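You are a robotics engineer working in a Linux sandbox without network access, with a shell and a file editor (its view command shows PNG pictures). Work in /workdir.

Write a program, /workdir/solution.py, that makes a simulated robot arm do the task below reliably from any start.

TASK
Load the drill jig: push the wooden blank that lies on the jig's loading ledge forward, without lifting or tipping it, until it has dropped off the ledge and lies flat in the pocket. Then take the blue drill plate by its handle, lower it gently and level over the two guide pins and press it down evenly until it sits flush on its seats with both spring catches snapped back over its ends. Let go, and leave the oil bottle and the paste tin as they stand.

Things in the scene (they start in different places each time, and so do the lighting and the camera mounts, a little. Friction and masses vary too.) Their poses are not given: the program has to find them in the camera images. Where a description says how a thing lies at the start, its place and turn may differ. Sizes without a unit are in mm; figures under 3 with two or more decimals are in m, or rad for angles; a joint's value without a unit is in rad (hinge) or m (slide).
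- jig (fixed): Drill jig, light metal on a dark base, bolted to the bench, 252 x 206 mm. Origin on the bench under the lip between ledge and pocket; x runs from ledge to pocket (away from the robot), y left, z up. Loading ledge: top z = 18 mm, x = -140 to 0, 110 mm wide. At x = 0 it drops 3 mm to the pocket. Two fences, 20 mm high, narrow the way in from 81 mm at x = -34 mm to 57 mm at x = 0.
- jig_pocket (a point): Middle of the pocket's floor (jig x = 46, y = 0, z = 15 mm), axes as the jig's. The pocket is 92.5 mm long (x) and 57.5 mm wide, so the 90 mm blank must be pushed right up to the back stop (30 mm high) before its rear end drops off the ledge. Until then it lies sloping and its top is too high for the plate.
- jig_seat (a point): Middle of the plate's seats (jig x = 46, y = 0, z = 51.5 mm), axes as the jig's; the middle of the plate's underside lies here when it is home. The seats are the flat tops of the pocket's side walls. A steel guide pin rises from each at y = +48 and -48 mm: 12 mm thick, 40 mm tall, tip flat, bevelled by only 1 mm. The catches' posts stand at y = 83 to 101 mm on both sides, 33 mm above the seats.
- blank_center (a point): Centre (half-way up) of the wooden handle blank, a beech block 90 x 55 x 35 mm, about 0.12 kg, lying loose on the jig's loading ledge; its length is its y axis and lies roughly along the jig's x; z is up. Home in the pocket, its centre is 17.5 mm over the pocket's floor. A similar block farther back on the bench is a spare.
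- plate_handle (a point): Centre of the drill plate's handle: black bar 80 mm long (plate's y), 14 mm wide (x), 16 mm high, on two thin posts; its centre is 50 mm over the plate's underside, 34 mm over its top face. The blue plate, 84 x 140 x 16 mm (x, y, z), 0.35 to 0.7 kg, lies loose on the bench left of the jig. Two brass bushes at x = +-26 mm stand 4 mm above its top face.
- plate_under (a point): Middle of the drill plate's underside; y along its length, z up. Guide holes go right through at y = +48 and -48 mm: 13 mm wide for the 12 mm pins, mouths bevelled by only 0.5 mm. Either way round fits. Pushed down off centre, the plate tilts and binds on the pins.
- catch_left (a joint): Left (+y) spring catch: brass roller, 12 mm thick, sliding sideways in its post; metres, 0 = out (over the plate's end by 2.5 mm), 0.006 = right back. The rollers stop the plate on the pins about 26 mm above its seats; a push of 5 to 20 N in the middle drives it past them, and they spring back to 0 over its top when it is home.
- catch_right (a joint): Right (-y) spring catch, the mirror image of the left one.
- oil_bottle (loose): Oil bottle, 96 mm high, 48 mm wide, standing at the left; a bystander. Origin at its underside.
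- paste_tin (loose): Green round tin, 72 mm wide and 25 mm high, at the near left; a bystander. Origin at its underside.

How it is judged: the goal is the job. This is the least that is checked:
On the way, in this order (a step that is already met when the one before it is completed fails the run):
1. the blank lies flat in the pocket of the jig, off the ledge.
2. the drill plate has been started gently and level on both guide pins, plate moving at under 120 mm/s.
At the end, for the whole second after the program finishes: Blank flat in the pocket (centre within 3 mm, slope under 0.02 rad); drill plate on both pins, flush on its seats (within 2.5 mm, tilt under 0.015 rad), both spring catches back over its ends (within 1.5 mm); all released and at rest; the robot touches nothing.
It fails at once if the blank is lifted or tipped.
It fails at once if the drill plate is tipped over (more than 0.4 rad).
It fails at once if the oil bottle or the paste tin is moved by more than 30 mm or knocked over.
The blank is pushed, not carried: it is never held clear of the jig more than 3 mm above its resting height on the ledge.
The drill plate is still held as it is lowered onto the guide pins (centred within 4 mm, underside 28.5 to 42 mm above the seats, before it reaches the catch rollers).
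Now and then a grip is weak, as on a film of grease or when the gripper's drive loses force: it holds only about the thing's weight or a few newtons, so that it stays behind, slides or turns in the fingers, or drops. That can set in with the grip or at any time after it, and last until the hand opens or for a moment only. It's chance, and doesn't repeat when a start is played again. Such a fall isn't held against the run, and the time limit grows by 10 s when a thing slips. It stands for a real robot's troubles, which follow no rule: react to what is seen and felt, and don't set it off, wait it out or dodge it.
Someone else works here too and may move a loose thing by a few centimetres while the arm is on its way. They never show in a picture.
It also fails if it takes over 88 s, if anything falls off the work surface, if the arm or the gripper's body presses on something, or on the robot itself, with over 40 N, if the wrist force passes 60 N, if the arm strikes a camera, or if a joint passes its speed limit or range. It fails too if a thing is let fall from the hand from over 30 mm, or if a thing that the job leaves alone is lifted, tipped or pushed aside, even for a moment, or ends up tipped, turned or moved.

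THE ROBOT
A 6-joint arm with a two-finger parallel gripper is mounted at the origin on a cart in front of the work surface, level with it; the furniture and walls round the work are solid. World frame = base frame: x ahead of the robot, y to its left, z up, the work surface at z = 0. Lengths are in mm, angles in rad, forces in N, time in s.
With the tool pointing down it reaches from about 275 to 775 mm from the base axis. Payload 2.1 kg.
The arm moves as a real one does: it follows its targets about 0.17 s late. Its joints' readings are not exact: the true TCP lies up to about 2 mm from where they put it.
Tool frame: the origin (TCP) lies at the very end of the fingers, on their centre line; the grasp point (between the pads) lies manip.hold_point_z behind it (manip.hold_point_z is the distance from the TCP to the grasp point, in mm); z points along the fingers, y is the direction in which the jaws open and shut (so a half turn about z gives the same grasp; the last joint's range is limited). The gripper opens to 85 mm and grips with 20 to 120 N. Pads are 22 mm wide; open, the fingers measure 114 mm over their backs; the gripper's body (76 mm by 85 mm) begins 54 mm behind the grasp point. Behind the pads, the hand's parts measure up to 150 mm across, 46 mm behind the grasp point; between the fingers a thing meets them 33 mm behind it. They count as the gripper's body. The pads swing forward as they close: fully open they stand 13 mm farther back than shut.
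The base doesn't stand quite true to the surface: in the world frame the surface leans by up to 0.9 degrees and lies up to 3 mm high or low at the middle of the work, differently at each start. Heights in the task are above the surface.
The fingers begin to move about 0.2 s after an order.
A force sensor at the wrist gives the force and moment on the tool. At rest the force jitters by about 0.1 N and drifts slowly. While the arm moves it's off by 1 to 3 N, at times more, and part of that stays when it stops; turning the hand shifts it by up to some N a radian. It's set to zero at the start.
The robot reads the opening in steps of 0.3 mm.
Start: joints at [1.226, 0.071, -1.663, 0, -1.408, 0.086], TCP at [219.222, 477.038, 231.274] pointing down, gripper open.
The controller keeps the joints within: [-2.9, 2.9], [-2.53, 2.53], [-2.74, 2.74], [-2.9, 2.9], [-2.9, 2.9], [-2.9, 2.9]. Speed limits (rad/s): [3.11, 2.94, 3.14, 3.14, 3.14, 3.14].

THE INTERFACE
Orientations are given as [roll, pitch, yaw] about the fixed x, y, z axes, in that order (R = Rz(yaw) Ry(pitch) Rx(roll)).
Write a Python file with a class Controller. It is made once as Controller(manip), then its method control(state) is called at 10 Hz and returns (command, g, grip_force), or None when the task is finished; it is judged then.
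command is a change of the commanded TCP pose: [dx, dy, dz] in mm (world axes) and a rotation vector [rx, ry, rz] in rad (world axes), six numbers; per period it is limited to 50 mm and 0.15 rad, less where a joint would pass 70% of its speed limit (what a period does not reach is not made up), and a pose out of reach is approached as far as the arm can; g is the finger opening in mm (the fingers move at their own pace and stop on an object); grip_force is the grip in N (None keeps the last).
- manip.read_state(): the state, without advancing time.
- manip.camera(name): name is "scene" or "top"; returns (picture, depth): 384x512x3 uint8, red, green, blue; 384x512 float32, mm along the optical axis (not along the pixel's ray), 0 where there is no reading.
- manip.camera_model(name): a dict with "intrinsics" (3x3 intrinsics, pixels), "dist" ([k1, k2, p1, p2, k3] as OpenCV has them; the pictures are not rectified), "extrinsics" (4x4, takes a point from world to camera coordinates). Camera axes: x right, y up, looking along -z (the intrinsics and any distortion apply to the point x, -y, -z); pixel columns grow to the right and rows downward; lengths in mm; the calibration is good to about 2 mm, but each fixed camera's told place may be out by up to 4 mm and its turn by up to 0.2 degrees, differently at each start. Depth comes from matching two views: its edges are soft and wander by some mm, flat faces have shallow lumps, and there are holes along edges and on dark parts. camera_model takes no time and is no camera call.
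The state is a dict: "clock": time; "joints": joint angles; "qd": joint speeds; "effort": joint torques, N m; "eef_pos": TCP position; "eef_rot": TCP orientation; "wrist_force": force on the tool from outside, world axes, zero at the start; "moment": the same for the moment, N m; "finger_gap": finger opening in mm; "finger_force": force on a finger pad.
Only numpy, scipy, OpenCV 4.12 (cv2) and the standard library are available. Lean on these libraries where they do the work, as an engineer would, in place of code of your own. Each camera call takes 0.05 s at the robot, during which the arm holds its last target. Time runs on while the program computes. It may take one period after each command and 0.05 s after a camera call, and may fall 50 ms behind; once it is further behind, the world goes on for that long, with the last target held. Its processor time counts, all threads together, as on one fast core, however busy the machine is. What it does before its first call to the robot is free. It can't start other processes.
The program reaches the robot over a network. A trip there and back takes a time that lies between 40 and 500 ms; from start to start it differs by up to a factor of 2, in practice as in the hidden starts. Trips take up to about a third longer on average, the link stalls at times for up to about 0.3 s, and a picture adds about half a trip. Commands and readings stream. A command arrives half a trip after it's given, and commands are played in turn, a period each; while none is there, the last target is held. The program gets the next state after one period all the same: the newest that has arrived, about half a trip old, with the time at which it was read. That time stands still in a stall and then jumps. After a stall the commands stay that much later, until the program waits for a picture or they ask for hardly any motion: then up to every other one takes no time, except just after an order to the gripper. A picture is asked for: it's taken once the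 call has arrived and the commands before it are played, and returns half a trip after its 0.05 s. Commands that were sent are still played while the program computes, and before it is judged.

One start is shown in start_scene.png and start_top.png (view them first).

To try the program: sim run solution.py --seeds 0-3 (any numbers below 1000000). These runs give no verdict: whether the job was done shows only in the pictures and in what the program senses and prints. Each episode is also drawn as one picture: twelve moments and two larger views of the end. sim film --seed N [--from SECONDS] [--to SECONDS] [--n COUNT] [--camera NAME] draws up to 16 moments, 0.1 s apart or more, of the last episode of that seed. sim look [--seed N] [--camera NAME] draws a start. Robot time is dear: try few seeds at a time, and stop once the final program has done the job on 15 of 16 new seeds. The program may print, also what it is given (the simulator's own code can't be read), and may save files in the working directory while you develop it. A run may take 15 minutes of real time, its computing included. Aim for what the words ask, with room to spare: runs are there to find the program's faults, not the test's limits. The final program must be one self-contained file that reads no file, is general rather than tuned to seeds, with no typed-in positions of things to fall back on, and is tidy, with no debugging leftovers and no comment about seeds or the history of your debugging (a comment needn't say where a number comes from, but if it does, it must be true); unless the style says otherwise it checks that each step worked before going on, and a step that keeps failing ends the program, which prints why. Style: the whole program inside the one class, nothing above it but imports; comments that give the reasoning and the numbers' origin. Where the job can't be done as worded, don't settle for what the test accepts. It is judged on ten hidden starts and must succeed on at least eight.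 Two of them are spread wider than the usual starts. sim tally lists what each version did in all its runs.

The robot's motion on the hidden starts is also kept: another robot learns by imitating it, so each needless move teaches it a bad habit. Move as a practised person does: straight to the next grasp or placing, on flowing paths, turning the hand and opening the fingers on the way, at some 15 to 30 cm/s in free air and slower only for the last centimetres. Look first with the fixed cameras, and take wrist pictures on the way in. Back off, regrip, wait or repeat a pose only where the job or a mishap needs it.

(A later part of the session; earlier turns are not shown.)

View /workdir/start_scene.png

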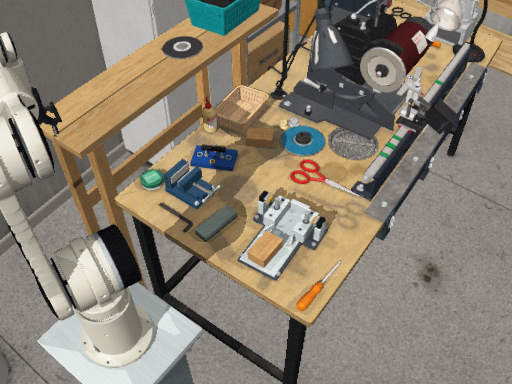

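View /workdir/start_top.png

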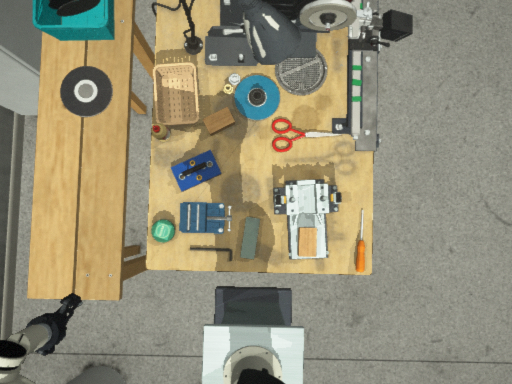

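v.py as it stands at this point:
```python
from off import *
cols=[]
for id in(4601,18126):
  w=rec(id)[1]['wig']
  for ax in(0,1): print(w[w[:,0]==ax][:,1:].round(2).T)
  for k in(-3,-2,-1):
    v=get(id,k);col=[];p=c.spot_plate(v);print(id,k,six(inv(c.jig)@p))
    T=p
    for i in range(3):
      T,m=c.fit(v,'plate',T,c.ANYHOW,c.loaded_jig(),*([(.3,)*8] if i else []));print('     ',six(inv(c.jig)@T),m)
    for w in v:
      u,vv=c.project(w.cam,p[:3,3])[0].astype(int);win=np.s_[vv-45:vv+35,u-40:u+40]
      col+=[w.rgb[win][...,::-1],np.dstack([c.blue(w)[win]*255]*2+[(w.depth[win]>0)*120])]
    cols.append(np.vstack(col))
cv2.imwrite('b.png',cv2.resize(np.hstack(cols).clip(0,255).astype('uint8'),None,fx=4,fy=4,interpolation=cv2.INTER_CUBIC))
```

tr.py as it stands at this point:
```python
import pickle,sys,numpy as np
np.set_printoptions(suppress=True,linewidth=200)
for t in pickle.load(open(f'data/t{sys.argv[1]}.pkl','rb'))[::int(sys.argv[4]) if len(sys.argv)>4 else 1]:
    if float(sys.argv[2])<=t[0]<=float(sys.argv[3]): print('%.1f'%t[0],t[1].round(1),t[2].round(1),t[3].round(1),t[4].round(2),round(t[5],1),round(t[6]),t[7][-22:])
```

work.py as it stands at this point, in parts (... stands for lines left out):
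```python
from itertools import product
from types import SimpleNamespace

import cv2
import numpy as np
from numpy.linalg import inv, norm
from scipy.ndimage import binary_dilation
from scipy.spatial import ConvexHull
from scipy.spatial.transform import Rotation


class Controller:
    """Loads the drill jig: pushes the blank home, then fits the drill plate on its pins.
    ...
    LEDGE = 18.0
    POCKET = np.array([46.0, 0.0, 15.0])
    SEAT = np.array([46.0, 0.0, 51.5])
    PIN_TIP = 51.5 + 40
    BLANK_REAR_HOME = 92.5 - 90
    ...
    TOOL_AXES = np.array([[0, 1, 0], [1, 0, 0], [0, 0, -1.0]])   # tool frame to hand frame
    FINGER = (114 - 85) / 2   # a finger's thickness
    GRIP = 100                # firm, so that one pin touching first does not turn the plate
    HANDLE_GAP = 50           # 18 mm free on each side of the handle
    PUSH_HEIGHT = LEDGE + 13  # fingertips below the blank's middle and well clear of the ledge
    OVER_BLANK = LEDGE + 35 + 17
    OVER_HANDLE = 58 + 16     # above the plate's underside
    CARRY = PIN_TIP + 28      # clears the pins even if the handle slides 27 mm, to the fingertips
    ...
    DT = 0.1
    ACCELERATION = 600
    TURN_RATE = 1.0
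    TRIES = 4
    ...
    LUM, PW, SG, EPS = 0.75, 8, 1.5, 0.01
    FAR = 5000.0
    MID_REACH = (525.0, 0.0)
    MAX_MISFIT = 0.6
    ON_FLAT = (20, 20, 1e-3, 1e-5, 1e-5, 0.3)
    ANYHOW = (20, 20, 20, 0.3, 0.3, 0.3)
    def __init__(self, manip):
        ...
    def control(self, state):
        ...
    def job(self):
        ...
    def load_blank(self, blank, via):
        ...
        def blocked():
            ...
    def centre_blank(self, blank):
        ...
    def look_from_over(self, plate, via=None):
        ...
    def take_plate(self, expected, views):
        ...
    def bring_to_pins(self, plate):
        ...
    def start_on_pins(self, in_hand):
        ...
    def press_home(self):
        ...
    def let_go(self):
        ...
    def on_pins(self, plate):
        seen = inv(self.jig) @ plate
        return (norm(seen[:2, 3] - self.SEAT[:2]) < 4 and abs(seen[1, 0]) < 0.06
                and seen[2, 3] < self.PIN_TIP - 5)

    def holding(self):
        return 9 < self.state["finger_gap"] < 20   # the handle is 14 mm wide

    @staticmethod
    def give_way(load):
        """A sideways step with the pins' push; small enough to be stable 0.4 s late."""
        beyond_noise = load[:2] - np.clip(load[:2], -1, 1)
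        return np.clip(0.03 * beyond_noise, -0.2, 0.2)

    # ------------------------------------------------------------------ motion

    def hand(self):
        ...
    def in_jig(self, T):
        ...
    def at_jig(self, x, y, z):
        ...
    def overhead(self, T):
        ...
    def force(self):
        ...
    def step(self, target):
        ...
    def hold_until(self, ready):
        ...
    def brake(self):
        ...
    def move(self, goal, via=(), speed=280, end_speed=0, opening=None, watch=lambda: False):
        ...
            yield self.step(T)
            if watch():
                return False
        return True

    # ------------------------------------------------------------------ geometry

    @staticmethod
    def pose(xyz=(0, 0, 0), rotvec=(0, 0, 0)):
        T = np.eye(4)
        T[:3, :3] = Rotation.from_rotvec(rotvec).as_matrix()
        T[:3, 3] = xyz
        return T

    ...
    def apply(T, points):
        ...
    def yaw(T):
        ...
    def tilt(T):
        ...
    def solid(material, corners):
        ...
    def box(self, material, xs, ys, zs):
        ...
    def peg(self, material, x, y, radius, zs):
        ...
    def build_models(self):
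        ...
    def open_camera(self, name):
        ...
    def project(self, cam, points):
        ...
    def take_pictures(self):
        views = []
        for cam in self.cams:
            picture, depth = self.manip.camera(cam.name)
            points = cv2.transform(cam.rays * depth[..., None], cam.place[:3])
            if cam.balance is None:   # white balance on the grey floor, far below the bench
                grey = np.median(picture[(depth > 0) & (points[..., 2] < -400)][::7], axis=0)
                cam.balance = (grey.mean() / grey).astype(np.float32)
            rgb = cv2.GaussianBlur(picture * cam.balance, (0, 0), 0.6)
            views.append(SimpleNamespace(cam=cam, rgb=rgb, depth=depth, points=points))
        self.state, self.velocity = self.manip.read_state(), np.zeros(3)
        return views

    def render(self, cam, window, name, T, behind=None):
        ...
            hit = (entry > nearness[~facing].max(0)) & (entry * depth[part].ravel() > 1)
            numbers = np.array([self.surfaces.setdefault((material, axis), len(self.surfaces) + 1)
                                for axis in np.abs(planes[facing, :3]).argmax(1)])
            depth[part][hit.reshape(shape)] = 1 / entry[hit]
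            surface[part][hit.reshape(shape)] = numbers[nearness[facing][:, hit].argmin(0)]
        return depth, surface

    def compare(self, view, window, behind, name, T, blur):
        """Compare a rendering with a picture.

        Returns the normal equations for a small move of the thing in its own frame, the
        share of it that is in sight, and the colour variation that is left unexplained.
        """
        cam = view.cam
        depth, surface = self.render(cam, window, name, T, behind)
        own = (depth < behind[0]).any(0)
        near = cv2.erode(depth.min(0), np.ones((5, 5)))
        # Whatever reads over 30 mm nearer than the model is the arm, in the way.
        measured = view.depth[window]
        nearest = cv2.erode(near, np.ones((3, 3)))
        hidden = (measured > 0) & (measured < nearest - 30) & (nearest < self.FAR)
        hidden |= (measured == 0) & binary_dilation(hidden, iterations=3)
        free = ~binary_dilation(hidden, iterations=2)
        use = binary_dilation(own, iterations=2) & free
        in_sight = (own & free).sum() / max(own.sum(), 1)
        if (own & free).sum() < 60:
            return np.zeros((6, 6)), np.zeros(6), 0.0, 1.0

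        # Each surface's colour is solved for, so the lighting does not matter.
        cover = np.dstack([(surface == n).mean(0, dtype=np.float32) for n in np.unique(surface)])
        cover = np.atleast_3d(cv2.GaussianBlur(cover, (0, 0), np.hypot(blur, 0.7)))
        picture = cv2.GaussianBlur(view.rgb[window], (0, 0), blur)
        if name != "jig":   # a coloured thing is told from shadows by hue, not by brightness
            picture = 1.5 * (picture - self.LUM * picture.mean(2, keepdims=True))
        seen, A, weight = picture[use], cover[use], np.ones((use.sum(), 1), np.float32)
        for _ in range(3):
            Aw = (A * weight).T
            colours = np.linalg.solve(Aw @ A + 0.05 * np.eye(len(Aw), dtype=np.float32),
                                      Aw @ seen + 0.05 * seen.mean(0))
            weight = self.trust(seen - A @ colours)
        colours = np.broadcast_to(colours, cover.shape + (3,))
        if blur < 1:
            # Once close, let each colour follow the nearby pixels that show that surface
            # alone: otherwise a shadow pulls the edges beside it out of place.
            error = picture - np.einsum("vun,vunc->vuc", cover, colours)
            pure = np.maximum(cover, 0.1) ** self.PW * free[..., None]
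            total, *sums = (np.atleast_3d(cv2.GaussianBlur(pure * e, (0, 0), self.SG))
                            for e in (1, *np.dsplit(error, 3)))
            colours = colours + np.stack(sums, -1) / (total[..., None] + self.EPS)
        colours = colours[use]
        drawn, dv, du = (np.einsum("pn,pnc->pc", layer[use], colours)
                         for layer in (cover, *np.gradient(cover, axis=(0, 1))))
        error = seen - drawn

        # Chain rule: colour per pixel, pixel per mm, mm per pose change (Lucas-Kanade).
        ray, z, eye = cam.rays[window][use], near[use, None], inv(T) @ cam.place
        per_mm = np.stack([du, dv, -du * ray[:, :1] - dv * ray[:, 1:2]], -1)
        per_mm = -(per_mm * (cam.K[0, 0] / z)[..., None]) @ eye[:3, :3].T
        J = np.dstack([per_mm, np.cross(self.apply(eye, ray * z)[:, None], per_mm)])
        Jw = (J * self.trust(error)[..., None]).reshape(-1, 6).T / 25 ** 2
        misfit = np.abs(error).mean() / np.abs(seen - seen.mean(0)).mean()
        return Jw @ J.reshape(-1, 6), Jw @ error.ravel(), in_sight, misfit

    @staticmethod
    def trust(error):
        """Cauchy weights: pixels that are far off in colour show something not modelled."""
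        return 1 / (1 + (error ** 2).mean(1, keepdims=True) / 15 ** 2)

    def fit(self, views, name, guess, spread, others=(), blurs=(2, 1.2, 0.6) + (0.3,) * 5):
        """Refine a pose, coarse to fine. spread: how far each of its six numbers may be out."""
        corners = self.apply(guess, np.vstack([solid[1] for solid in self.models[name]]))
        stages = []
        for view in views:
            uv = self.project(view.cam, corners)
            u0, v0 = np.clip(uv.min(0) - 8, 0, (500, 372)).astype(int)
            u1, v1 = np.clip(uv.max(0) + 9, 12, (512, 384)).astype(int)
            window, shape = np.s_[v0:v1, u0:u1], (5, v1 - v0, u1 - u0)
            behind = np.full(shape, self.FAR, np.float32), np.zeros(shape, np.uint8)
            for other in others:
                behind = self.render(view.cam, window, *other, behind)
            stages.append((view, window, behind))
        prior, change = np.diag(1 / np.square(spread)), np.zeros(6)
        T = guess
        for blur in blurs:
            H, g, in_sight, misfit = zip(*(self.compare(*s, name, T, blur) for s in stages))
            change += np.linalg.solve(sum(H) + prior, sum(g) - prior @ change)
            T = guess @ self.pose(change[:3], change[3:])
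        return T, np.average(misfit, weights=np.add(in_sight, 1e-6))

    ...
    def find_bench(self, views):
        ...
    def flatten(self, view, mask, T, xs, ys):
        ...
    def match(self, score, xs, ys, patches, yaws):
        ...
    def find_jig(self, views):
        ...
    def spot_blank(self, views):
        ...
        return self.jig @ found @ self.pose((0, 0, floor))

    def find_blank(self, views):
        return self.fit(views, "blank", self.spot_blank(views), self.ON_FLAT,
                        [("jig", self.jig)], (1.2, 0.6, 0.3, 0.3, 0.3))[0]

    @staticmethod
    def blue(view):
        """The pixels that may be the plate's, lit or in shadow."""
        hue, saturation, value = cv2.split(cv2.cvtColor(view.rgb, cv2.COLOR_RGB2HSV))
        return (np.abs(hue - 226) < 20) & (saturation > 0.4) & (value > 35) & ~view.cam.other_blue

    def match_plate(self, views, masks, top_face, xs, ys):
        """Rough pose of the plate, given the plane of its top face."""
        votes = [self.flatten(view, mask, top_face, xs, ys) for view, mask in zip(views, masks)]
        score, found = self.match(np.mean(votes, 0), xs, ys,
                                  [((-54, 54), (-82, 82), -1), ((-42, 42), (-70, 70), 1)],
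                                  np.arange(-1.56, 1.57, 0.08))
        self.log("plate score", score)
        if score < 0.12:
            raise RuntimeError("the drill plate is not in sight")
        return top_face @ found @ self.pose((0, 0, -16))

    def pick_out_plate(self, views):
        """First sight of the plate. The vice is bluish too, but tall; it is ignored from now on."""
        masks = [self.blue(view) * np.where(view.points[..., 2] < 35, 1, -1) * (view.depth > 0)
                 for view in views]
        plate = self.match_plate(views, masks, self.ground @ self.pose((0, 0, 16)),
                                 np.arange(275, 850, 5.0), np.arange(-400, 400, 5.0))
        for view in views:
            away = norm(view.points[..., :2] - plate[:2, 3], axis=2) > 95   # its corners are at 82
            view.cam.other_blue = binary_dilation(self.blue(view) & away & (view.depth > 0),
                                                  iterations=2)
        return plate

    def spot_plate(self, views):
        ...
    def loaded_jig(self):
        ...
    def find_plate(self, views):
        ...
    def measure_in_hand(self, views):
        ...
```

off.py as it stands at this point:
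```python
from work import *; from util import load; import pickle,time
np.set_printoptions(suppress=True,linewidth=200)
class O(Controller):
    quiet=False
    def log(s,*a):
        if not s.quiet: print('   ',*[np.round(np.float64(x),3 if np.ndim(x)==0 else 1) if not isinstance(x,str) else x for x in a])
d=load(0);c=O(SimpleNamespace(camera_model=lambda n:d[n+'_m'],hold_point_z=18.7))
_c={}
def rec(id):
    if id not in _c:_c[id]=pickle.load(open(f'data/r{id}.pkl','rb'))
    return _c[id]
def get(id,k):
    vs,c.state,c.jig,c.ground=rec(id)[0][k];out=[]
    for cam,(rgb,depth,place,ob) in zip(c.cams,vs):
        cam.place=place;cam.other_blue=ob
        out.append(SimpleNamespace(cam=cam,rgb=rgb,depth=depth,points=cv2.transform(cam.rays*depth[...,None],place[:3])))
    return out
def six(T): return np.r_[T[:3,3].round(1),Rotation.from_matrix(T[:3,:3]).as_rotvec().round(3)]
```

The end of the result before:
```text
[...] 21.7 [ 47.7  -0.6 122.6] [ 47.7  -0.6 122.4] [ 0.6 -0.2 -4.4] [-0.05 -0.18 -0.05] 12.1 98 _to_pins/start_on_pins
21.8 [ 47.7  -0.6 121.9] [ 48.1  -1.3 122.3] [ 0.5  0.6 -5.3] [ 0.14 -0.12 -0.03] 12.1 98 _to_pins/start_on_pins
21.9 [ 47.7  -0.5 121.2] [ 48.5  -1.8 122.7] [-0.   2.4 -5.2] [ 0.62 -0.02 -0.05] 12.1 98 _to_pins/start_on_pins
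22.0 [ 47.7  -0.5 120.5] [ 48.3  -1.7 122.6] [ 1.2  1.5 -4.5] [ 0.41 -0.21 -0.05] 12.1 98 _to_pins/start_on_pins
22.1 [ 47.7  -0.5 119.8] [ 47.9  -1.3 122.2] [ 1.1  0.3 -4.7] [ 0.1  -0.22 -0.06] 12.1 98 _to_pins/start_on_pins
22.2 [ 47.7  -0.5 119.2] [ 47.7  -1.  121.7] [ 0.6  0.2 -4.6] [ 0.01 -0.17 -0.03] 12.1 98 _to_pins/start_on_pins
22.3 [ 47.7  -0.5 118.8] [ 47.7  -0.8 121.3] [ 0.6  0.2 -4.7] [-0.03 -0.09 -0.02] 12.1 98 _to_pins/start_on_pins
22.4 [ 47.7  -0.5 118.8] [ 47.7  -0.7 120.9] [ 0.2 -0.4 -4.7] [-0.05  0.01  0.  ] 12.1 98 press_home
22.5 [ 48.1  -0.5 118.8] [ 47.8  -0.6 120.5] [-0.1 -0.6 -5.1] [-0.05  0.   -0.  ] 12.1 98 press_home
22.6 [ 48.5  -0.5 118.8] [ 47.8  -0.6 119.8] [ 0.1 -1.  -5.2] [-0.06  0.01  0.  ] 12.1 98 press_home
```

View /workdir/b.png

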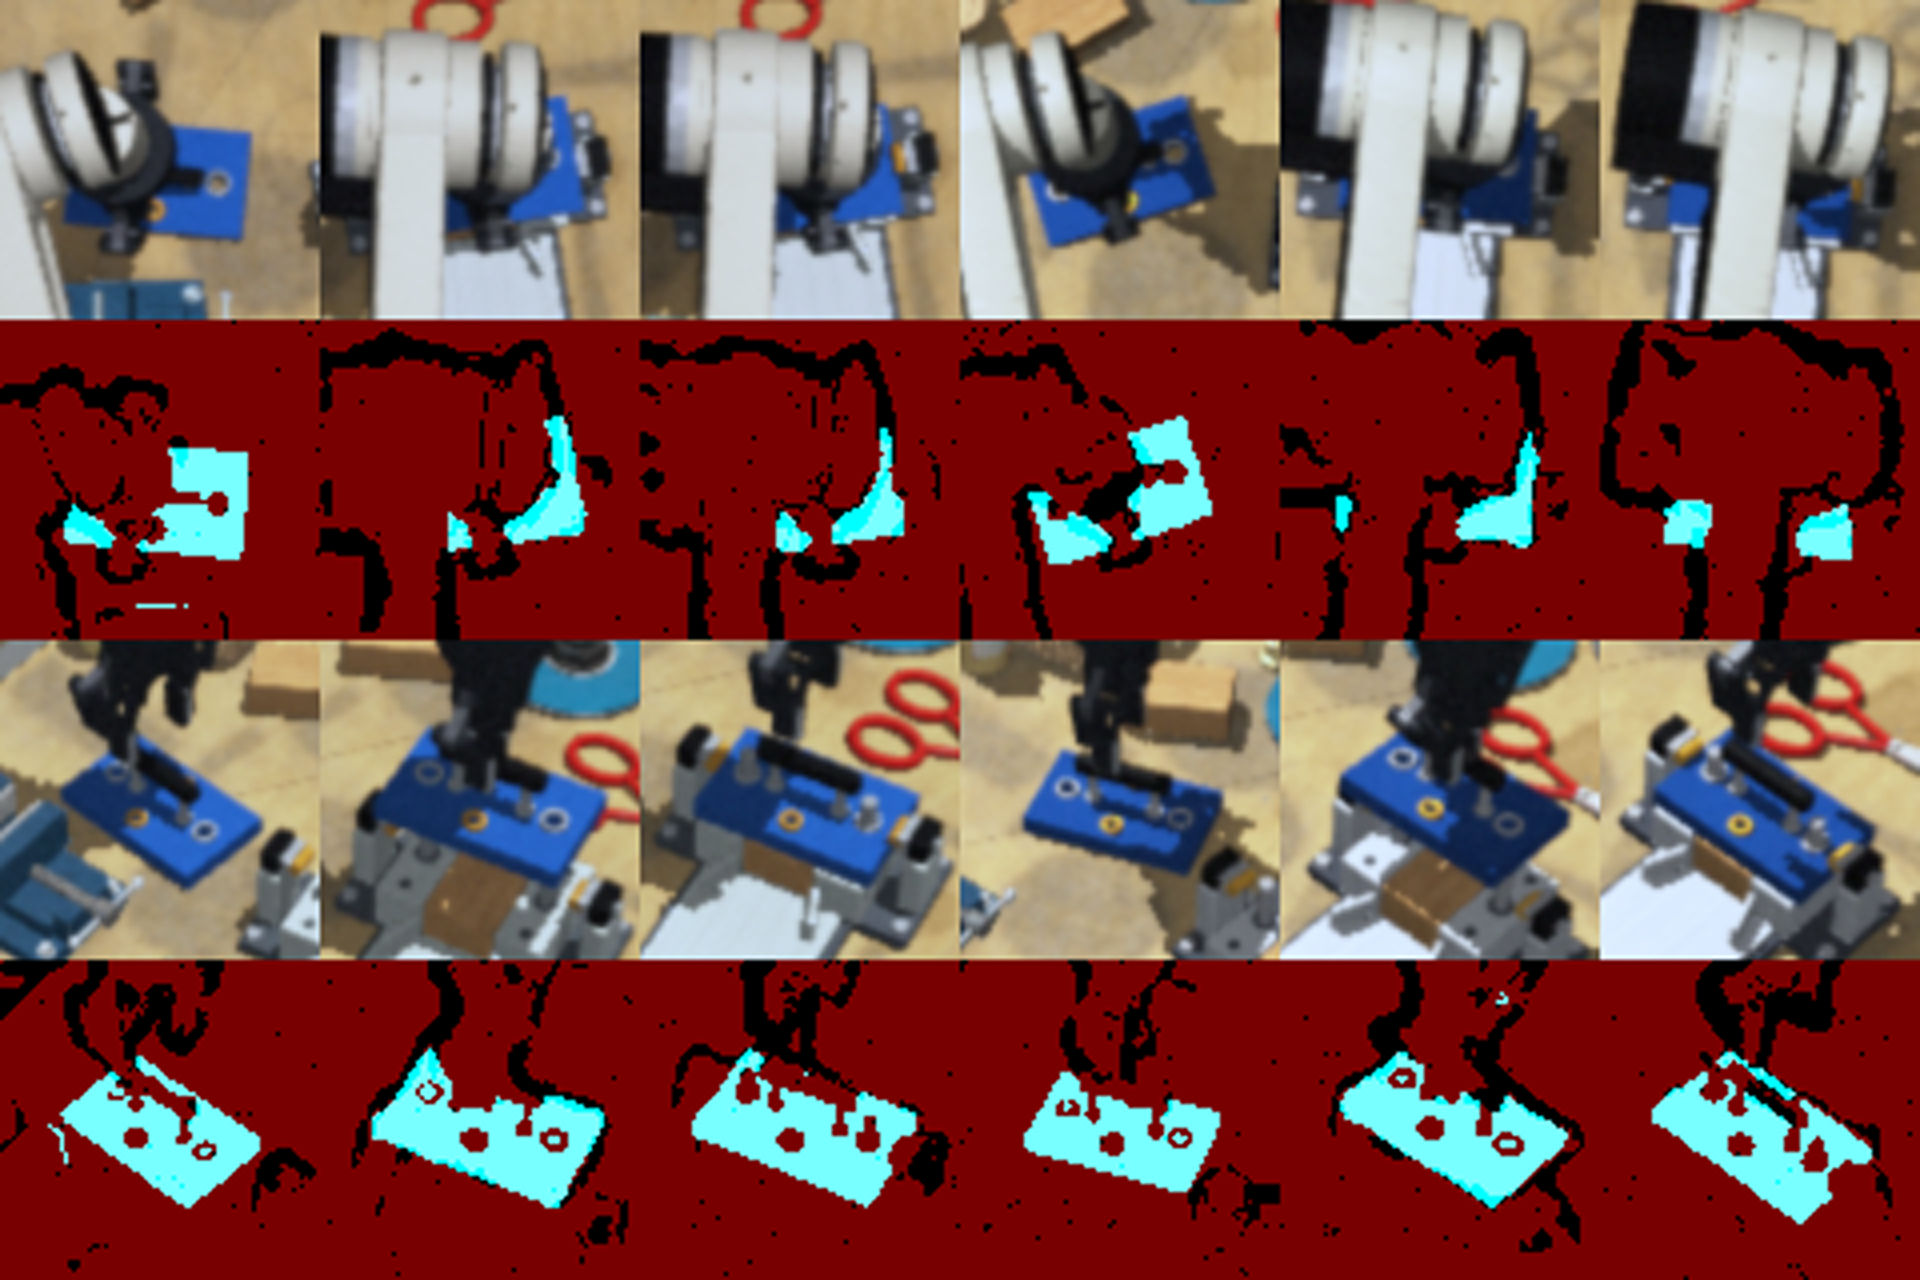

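```bash
cd /workdir; cat > ed.py <<'E'
class Ed:
    def __init__(s,f='work.py'): s.f=f;s.s=open(f).read()
    def rep(s,a,b):
        assert s.s.count(a)==1,(s.s.count(a),a)
        s.s=s.s.replace(a,b)
    def span(s,a,b,new):
        i=s.s.index(a);j=s.s.index(b,i) if b else len(s.s)
        s.s=s.s[:i]+new+s.s[j:]
    def save(s): open(s.f,'w').write(s.s)
E
python3 - <<'E'
from ed import *
e=Ed()
e.span("    def compare(","    @staticmethod\n    def trust",'''    def hand_outline(self, cam):
        """The pixels that the fingers cover; they come too close for depth to show them."""
        mask, half = np.zeros(cam.rays.shape[:2], np.uint8), self.state["finger_gap"] / 2
        for s in (1, -1):
            corners = [(s * x, t * y, z) for t in (1, -1) for x, y, z in (
                (half, 11, 0), (half + 12, 11, 0), (half, 20, 65), (half + 45, 20, 65))]
            uv = self.project(cam, self.apply(self.hand(), corners)).round().astype(np.int32)
            cv2.fillConvexPoly(mask, cv2.convexHull(uv), 1)
        return mask > 0

    def surface_colours(self, picture, cover, use, local):
        """Each surface's colour at each pixel used, solved for so that lighting does not matter."""
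        seen, A, weight = picture[use], cover[use], 1
        for _ in range(3):
            Aw = (A * weight).T
            colours = np.linalg.solve(Aw @ A + 0.05 * np.eye(len(Aw), dtype=np.float32),
                                      Aw @ seen + 0.05 * seen.mean(0))
            weight = self.trust(seen - A @ colours)
        if not local:
            return np.broadcast_to(colours, A.shape + (3,))
        # Let each colour follow the nearby pixels that show that surface alone: otherwise a
        # shadow pulls the edges beside it out of place.
        pure = np.maximum(cover, 0.1) ** self.PW * use[..., None]
        total, *sums = (np.atleast_3d(cv2.GaussianBlur(pure * e, (0, 0), self.SG))[use]
                        for e in (1, *np.dsplit(picture - cover @ colours, 3)))
        return colours + np.dstack(sums) / (total[..., None] + self.EPS)

    def compare(self, view, window, behind, name, T, blur, outline):
        """Compare a rendering with a picture, in full colour or by the blue outline alone.

        Returns the normal equations for a small move of the thing in its own frame, the
        number of its pixels in sight, and the share of their variation left unexplained.
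        """
        cam = view.cam
        depth, surface = self.render(cam, window, name, T, behind)
        own = (depth < behind[0]).any(0)
        near = cv2.erode(np.where(own, depth.min(0), self.FAR), np.ones((7, 7)))
        # Whatever reads over 30 mm nearer than the models is the arm, in the way.
        measured = view.depth[window]
        nearest = cv2.erode(depth.min(0), np.ones((7, 7)))
        hidden = (measured > 0) & (measured < nearest - 30) & (nearest < self.FAR)
        hidden |= (measured == 0) & binary_dilation(hidden, iterations=3)
        free = ~binary_dilation(hidden | self.hand_outline(cam)[window], iterations=2)
        use, in_sight = binary_dilation(own, iterations=3) & free, (own & free).sum()
        if in_sight < 60:
            return np.zeros((6, 6)), np.zeros(6), 1, 1.0

        numbers = np.unique(surface)
        cover = np.dstack([(surface == n).mean(0, dtype=np.float32) for n in numbers])
        cover = np.atleast_3d(cv2.GaussianBlur(cover, (0, 0), np.hypot(blur, 0.7)))
        if outline:
            picture = cv2.GaussianBlur(view.blue[window].astype(np.float32), (0, 0),
                                       np.hypot(blur, 0.7))[..., None] * 60
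            blue = np.isin(numbers, [self.surfaces.get(("blue", axis), -1) for axis in range(3)])
            colours = np.broadcast_to(60.0 * blue[:, None], (use.sum(), len(numbers), 1))
        else:
            picture = cv2.GaussianBlur(view.rgb[window], (0, 0), blur)
            if name != "jig":   # a coloured thing is told from shadows by hue, not by brightness
                picture = 1.5 * (picture - self.LUM * picture.mean(2, keepdims=True))
            colours = self.surface_colours(picture, cover, use, local=blur < 1)
        drawn, dv, du = (np.einsum("pn,pnc->pc", layer[use], colours)
                         for layer in (cover, *np.gradient(cover, axis=(0, 1))))
        error = picture[use] - drawn
        misfit = np.abs(error).mean() / (np.abs(drawn - drawn.mean(0)).mean() + 1e-6)

        # Chain rule: colour per pixel, pixel per mm, mm per pose change (Lucas-Kanade).
        ray, z, eye = cam.rays[window][use], near[use, None], inv(T) @ cam.place
        per_mm = np.stack([du, dv, -du * ray[:, :1] - dv * ray[:, 1:2]], -1)
        per_mm = -(per_mm * (cam.K[0, 0] / z)[..., None]) @ eye[:3, :3].T
        J = np.dstack([per_mm, np.cross(self.apply(eye, ray * z)[:, None], per_mm)])
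        Jw = (J * self.trust(error)[..., None]).reshape(-1, 6).T / 20 ** 2
        return Jw @ J.reshape(-1, 6), Jw @ error.ravel(), in_sight, misfit

''')
# the lever arm must use the depth at the edge itself
e.rep("""        near = cv2.erode(np.where(own, depth.min(0), self.FAR), np.ones((7, 7)))
""","""        near = depth.min(0)[tuple(distance_transform_edt(~own, return_indices=True)[1])]
""")
e.rep("import binary_dilation","import binary_dilation, distance_transform_edt")
e.rep("others=(), blurs=(2, 1.2, 0.6) + (0.3,) * 5):","others, blurs, outline=False):")
e.rep("zip(*(self.compare(*s, name, T, blur) for s in stages))","zip(*(self.compare(*stage, name, T, blur, outline)\n                                           for stage in stages))")
e.rep("depth=depth, points=points))","depth=depth, points=points,\n                                         blue=self.blue(rgb) & ~cam.other_blue))")
e.span("    def blue(view)","    def match_plate",'''    def blue(rgb):
        """The pixels that may be the plate's, lit or in shadow."""
        hue, saturation, value = cv2.split(cv2.cvtColor(rgb, cv2.COLOR_RGB2HSV))
        return (np.abs(hue - 226) < 20) & (saturation > 0.4) & (value > 35)

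''')
e.s=e.s.replace("self.blue(view)","view.blue")
e.save()
e=Ed('off.py');e.rep("depth=depth,","depth=depth,blue=c.blue(rgb)&~ob,");e.save()
E
cat > v.py <<'E'
from off import *
c.quiet=True
for id in(4601,18126):
  for k in(-3,-2,-1):
    v=get(id,k);p=c.spot_plate(v);R=inv(c.hand() if k==-2 else c.jig);print(id,k,six(R@p))
    T,m=c.fit(v,'plate',p,c.ANYHOW,c.loaded_jig(),(3,3,2,2,1,1,.5,.5),True);print('  out',six(R@T),m)
    T,m=c.fit(v,'plate',T,c.ANYHOW,c.loaded_jig(),(.5,)*5,True);print('  out',six(R@T),m)
    U,m=c.fit(v,'plate',T,c.ANYHOW,c.loaded_jig(),(.3,)*10);print('  col',six(R@U),m)
    if k>-3:
      G=inv(R)@c.pose((R@T)[:3,3])
      for o in(True,False):
        U,m=c.fit(v,'plate',G,(5,5,5,1e-4,1e-4,1e-4),c.loaded_jig(),(.3,)*8,o);print('  xyz',o,six(R@U),m)
E
python3 v.py; python3 tr.py 18126 5 9.2
```

```text
4601 -3 [ 90.7   218.4    -1.4     0.022  -0.001  -0.255]
  out [ 94.2   222.6    -0.8    -0.046   0.03   -0.268] 0.15139664729555102
  out [ 94.2   222.7    -0.8    -0.046   0.031  -0.268] 0.15146099306208624
  col [ 93.6   222.9    -0.4    -0.008   0.005  -0.245] 0.09089947917241906
4601 -2 [ -8.9    -2.2   -33.8     0.068  -0.01    0.064]
  out [  0.2    -0.6   -32.4    -0.03    0.029   0.002] 0.1585320126068244
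  out [  0.2    -0.6   -32.4    -0.029   0.028   0.002] 0.15917004105774535
  col [  2.2    -0.1   -34.     -0.008  -0.016   0.01 ] 0.12118094755884463
  xyz True [  0.5  -0.4 -31.7  -0.    0.    0. ] 0.1715954111001685
  xyz False [  2.2  -0.1 -33.8  -0.   -0.    0. ] 0.12240792098073218
4601 -1 [40.    -2.6   49.1   -0.03  -0.075  0.065]
  out [45.    -0.3   53.2    0.001  0.056  0.015] 0.15947296401304045
  out [45.1   -0.3   53.2   -0.001  0.056  0.014] 0.15845790787518868
  col [46.    -0.1   52.7    0.019  0.007  0.021] 0.1500257645888342
  xyz True [46.  -0.5 53.8 -0.   0.   0. ] 0.16997015177406163
  xyz False [46.4 -0.3 52.5  0.  -0.   0. ] 0.14680084690590606
18126 -3 [ 77.1   226.5     0.1     0.06   -0.011   0.483]
  out [ 83.9   231.7    -0.4    -0.045   0.045   0.391] 0.14851262117677017
  out [ 83.9   231.7    -0.4    -0.045   0.045   0.391] 0.14887147431012346
  col [ 84.3   231.4    -0.4     0.007  -0.008   0.41 ] 0.1293558229905078
18126 -2 [-17.3    -4.    -32.1    -0.047   0.091   0.081]
  out [ -2.      2.    -35.5    -0.074   0.117   0.008] 0.15465027559999708
  out [ -2.      2.1   -35.5    -0.073   0.117   0.009] 0.15637076384437806
  col [ -0.4     1.8   -35.     -0.062   0.047  -0.009] 0.11646808939660273
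  xyz True [ -0.6   3.2 -32.6  -0.    0.    0. ] 0.2377302184786989
  xyz False [  0.8   2.4 -35.7  -0.    0.    0. ] 0.15215067903759763
18126 -1 [42.3   -2.4   55.1    0.043 -0.176  0.004]
  out [46.4    1.5   51.2   -0.024  0.085 -0.009] 0.21634827183163063
  out [46.3    1.5   50.9   -0.02   0.088 -0.008] 0.21165143072013792
  col [46.7    1.1   50.9   -0.011  0.012 -0.002] 0.16262590616807943
  xyz True [47.2  1.7 52.4 -0.   0.  -0. ] 0.2371185464920264
  xyz False [47.2  1.6 50.3 -0.  -0.   0. ] 0.16126689898295338
5.0 [-128.4    2.2   31. ] [-148.4    3.5   31.2] [-0.6 -0.3 -1.9] [-0.    0.01  0.01] 0.0 0 load_blank/move
5.1 [-122.9    1.8   31. ] [-142.5    3.4   31.6] [ 0.5 -0.7 -1.4] [ 0.01  0.07 -0.01] -0.0 0 load_blank/move
5.2 [-117.4    1.4   31. ] [-137.     3.2   31.5] [-0.2 -0.  -0.9] [ 0.01  0.05 -0.01] -0.0 0 load_blank/move
5.3 [-111.9    1.1   31. ] [-131.3    2.7   31.4] [-0.7  0.3 -0.4] [-0.01  0.06  0.  ] -0.0 0 load_blank/move
5.4 [-106.4    0.9   31. ] [-126.     2.2   31.3] [-1.1  0.8  0.5] [-0.01  0.06 -0.01] -0.0 0 load_blank/move
5.5 [-100.9    0.7   31. ] [-120.6    1.8   31.3] [-1.6 -0.4  0.3] [-0.01  0.06 -0.01] -0.0 0 load_blank/move
5.6 [-95.4   0.5  31. ] [-115.2    1.4   31.3] [-0.8  0.8  0.6] [0.   0.08 0.  ] -0.0 0 load_blank/move
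5.7 [-89.9   0.4  31. ] [-109.8    1.1   31.2] [ 0.  -0.1  0.6] [-0.    0.07 -0.01] -0.0 0 load_blank/move
5.8 [-84.4   0.2  31. ] [-104.3    0.9   31.2] [-0.1 -0.1  0.1] [ 0.    0.06 -0.  ] -0.0 0 load_blank/move
5.9 [-78.9   0.1  31. ] [-98.8   0.7  31.2] [-0.1 -0.6  0.3] [-0.01  0.06  0.  ] -0.0 0 load_blank/move
6.0 [-73.4   0.1  31. ] [-93.3   0.5  31.2] [-0.5 -0.4 -0.3] [-0.01  0.05 -0.  ] -0.0 0 load_blank/move
6.1 [-67.9   0.   31. ] [-87.9   0.4  31.2] [-0.6  0.2 -0.5] [-0.    0.05  0.  ] -0.0 0 load_blank/move
6.2 [-62.4   0.   31. ] [-82.4   0.2  31.2] [ 0.2  0.4 -0.7] [-0.    0.05 -0.  ] -0.0 0 load_blank/move
6.3 [-56.9  -0.   31. ] [-76.9   0.1  31.2] [ 0.8 -0.5 -0.6] [ 0.    0.05 -0.01] -0.0 0 load_blank/move
6.4 [-51.4   0.   31. ] [-71.4  -0.1  31.2] [-0.9 -0.6 -0.5] [-0.    0.06 -0.  ] -0.0 0 load_blank/move
6.5 [-45.9   0.   31. ] [-66.   -0.2  31.2] [-1.  -1.3  0. ] [-0.1   0.15 -0.01] -0.0 0 load_blank/move
6.6 [-40.4   0.   31. ] [-60.4  -0.2  31.2] [-1.1 -1.6 -0.1] [-0.07  0.11 -0.01] -0.0 0 load_blank/move
6.7 [-34.9  -0.   31. ] [-55.3  -0.1  31.2] [-0.2 -0.1 -0.8] [-0.01  0.05 -0.01] -0.0 0 load_blank/move
6.8 [-29.4  -0.   31. ] [-49.3   0.   31.2] [ 1.1  0.5 -0.5] [-0.03  0.06 -0.01] -0.0 0 load_blank/move
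6.9 [-23.9   0.   31. ] [-44.3   0.1  31.2] [ 0.3 -0.1  0.9] [-0.03  0.05  0.01] -0.0 0 load_blank/move
7.0 [-20.  -0.  31.] [-38.3   0.1  31.2] [ 0.5 -0.2 -0.1] [-0.02  0.04 -0.01] -0.0 0 load_blank/move
7.1 [-20.  -0.  31.] [-32.8   0.1  31.2] [-0.4 -0.1  0.2] [-0.02  0.05 -0.01] -0.0 0 load_blank
7.2 [-20.  -0.  31.] [-27.4   0.1  31.2] [-0.2 -0.4  0.1] [-0.02  0.04 -0.  ] -0.0 0 load_blank
7.3 [-19.9  -0.   31. ] [-22.9   0.   31. ] [ 0.2 -0.4  0.5] [-0.05  0.03 -0.01] -0.0 0 load_blank
7.4 [-18.9   0.   31. ] [-21.    0.   30.8] [-0.6  0.1  0.1] [-0.03  0.06 -0.01] -0.0 0 load_blank
7.5 [-17.9  -0.   31. ] [-20.4   0.   31.1] [-0.4  0.1 -0.3] [ 0.    0.05 -0.  ] -0.0 0 load_blank
7.6 [-17.   0.  31.] [-20.    0.1  31.4] [-0.5  0.1 -0.1] [-0.01  0.05 -0.01] -0.0 0 load_blank
7.7 [-16.3   0.   31. ] [-19.3   0.1  31.5] [-0.4  0.2 -0.6] [-0.    0.07 -0.01] -0.0 0 load_blank
7.8 [-15.4   0.   31. ] [-18.4   0.1  31.4] [-0.7 -0.1  0.2] [-0.    0.06 -0.01] -0.0 0 load_blank
7.9 [-14.5   0.   31. ] [-17.5   0.   31.3] [-1.1 -0.5  0. ] [-0.    0.05 -0.01] -0.0 0 load_blank
8.0 [-13.7   0.   31. ] [-16.7   0.   31.2] [-0.2 -0.3  0.5] [-0.01  0.06 -0.01] -0.0 0 load_blank
8.1 [-12.9   0.   31. ] [-15.9   0.   31.2] [ 0.  -0.3  0.9] [-0.02  0.05 -0.  ] -0.0 0 load_blank
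8.2 [-12.   0.  31.] [-15.    0.   31.2] [-0.2 -0.2  0.2] [-0.01  0.06  0.01] -0.0 0 load_blank
8.3 [-11.3   0.   31. ] [-14.3   0.   31.2] [-0.6  0.1 -0.3] [0.   0.04 0.  ] -0.0 0 load_blank
8.4 [-10.4   0.   31. ] [-13.4   0.   31.2] [-0.2  0.  -0.3] [ 0.    0.05 -0.  ] -0.0 0 load_blank
8.5 [-10.   0.  31.] [-13.   -0.   31.1] [-2.8 -1.2  1.5] [-0.1   0.57 -0.02] -0.0 2 load_blank
8.6 [-15.7  -0.1  31.1] [-12.   -0.1  31.1] [-7.7 -1.9  4.7] [-0.13  1.39 -0.02] -0.0 4 look_from_over/move
8.7 [-20.3  -0.1  41.9] [-11.9  -0.1  31.1] [-12.1  -1.9   8.4] [-0.02  2.09 -0.01] -0.0 6 look_from_over/move
8.8 [-21.8  -0.1  60.3] [-11.9  -0.2  31.1] [-13.3  -1.7  10.5] [ 0.04  2.29 -0.01] -0.0 7 look_from_over/move
8.9 [-22.   -0.   84.7] [-12.5  -0.1  31. ] [ 0.6 -0.  -0.5] [-0.   -0.04  0.  ] -0.0 0 look_from_over/move
9.0 [-19.3   7.3 111.2] [-17.7   0.1  36.3] [-1.7 -0.2 -0.8] [-0.    0.03 -0.01] 0.0 0 look_from_over/move
9.1 [-11.3  29.3 125.2] [-20.4   0.4  50.7] [-0.2 -0.8 -0.3] [-0.    0.    0.01] 0.0 0 look_from_over/move
9.2 [ -1.7  55.5 126.5] [-21.6   0.6  71.1] [ 1.1  0.6 -3.1] [-0.03  0.03  0.01] 0.0 0 look_from_over/move
```

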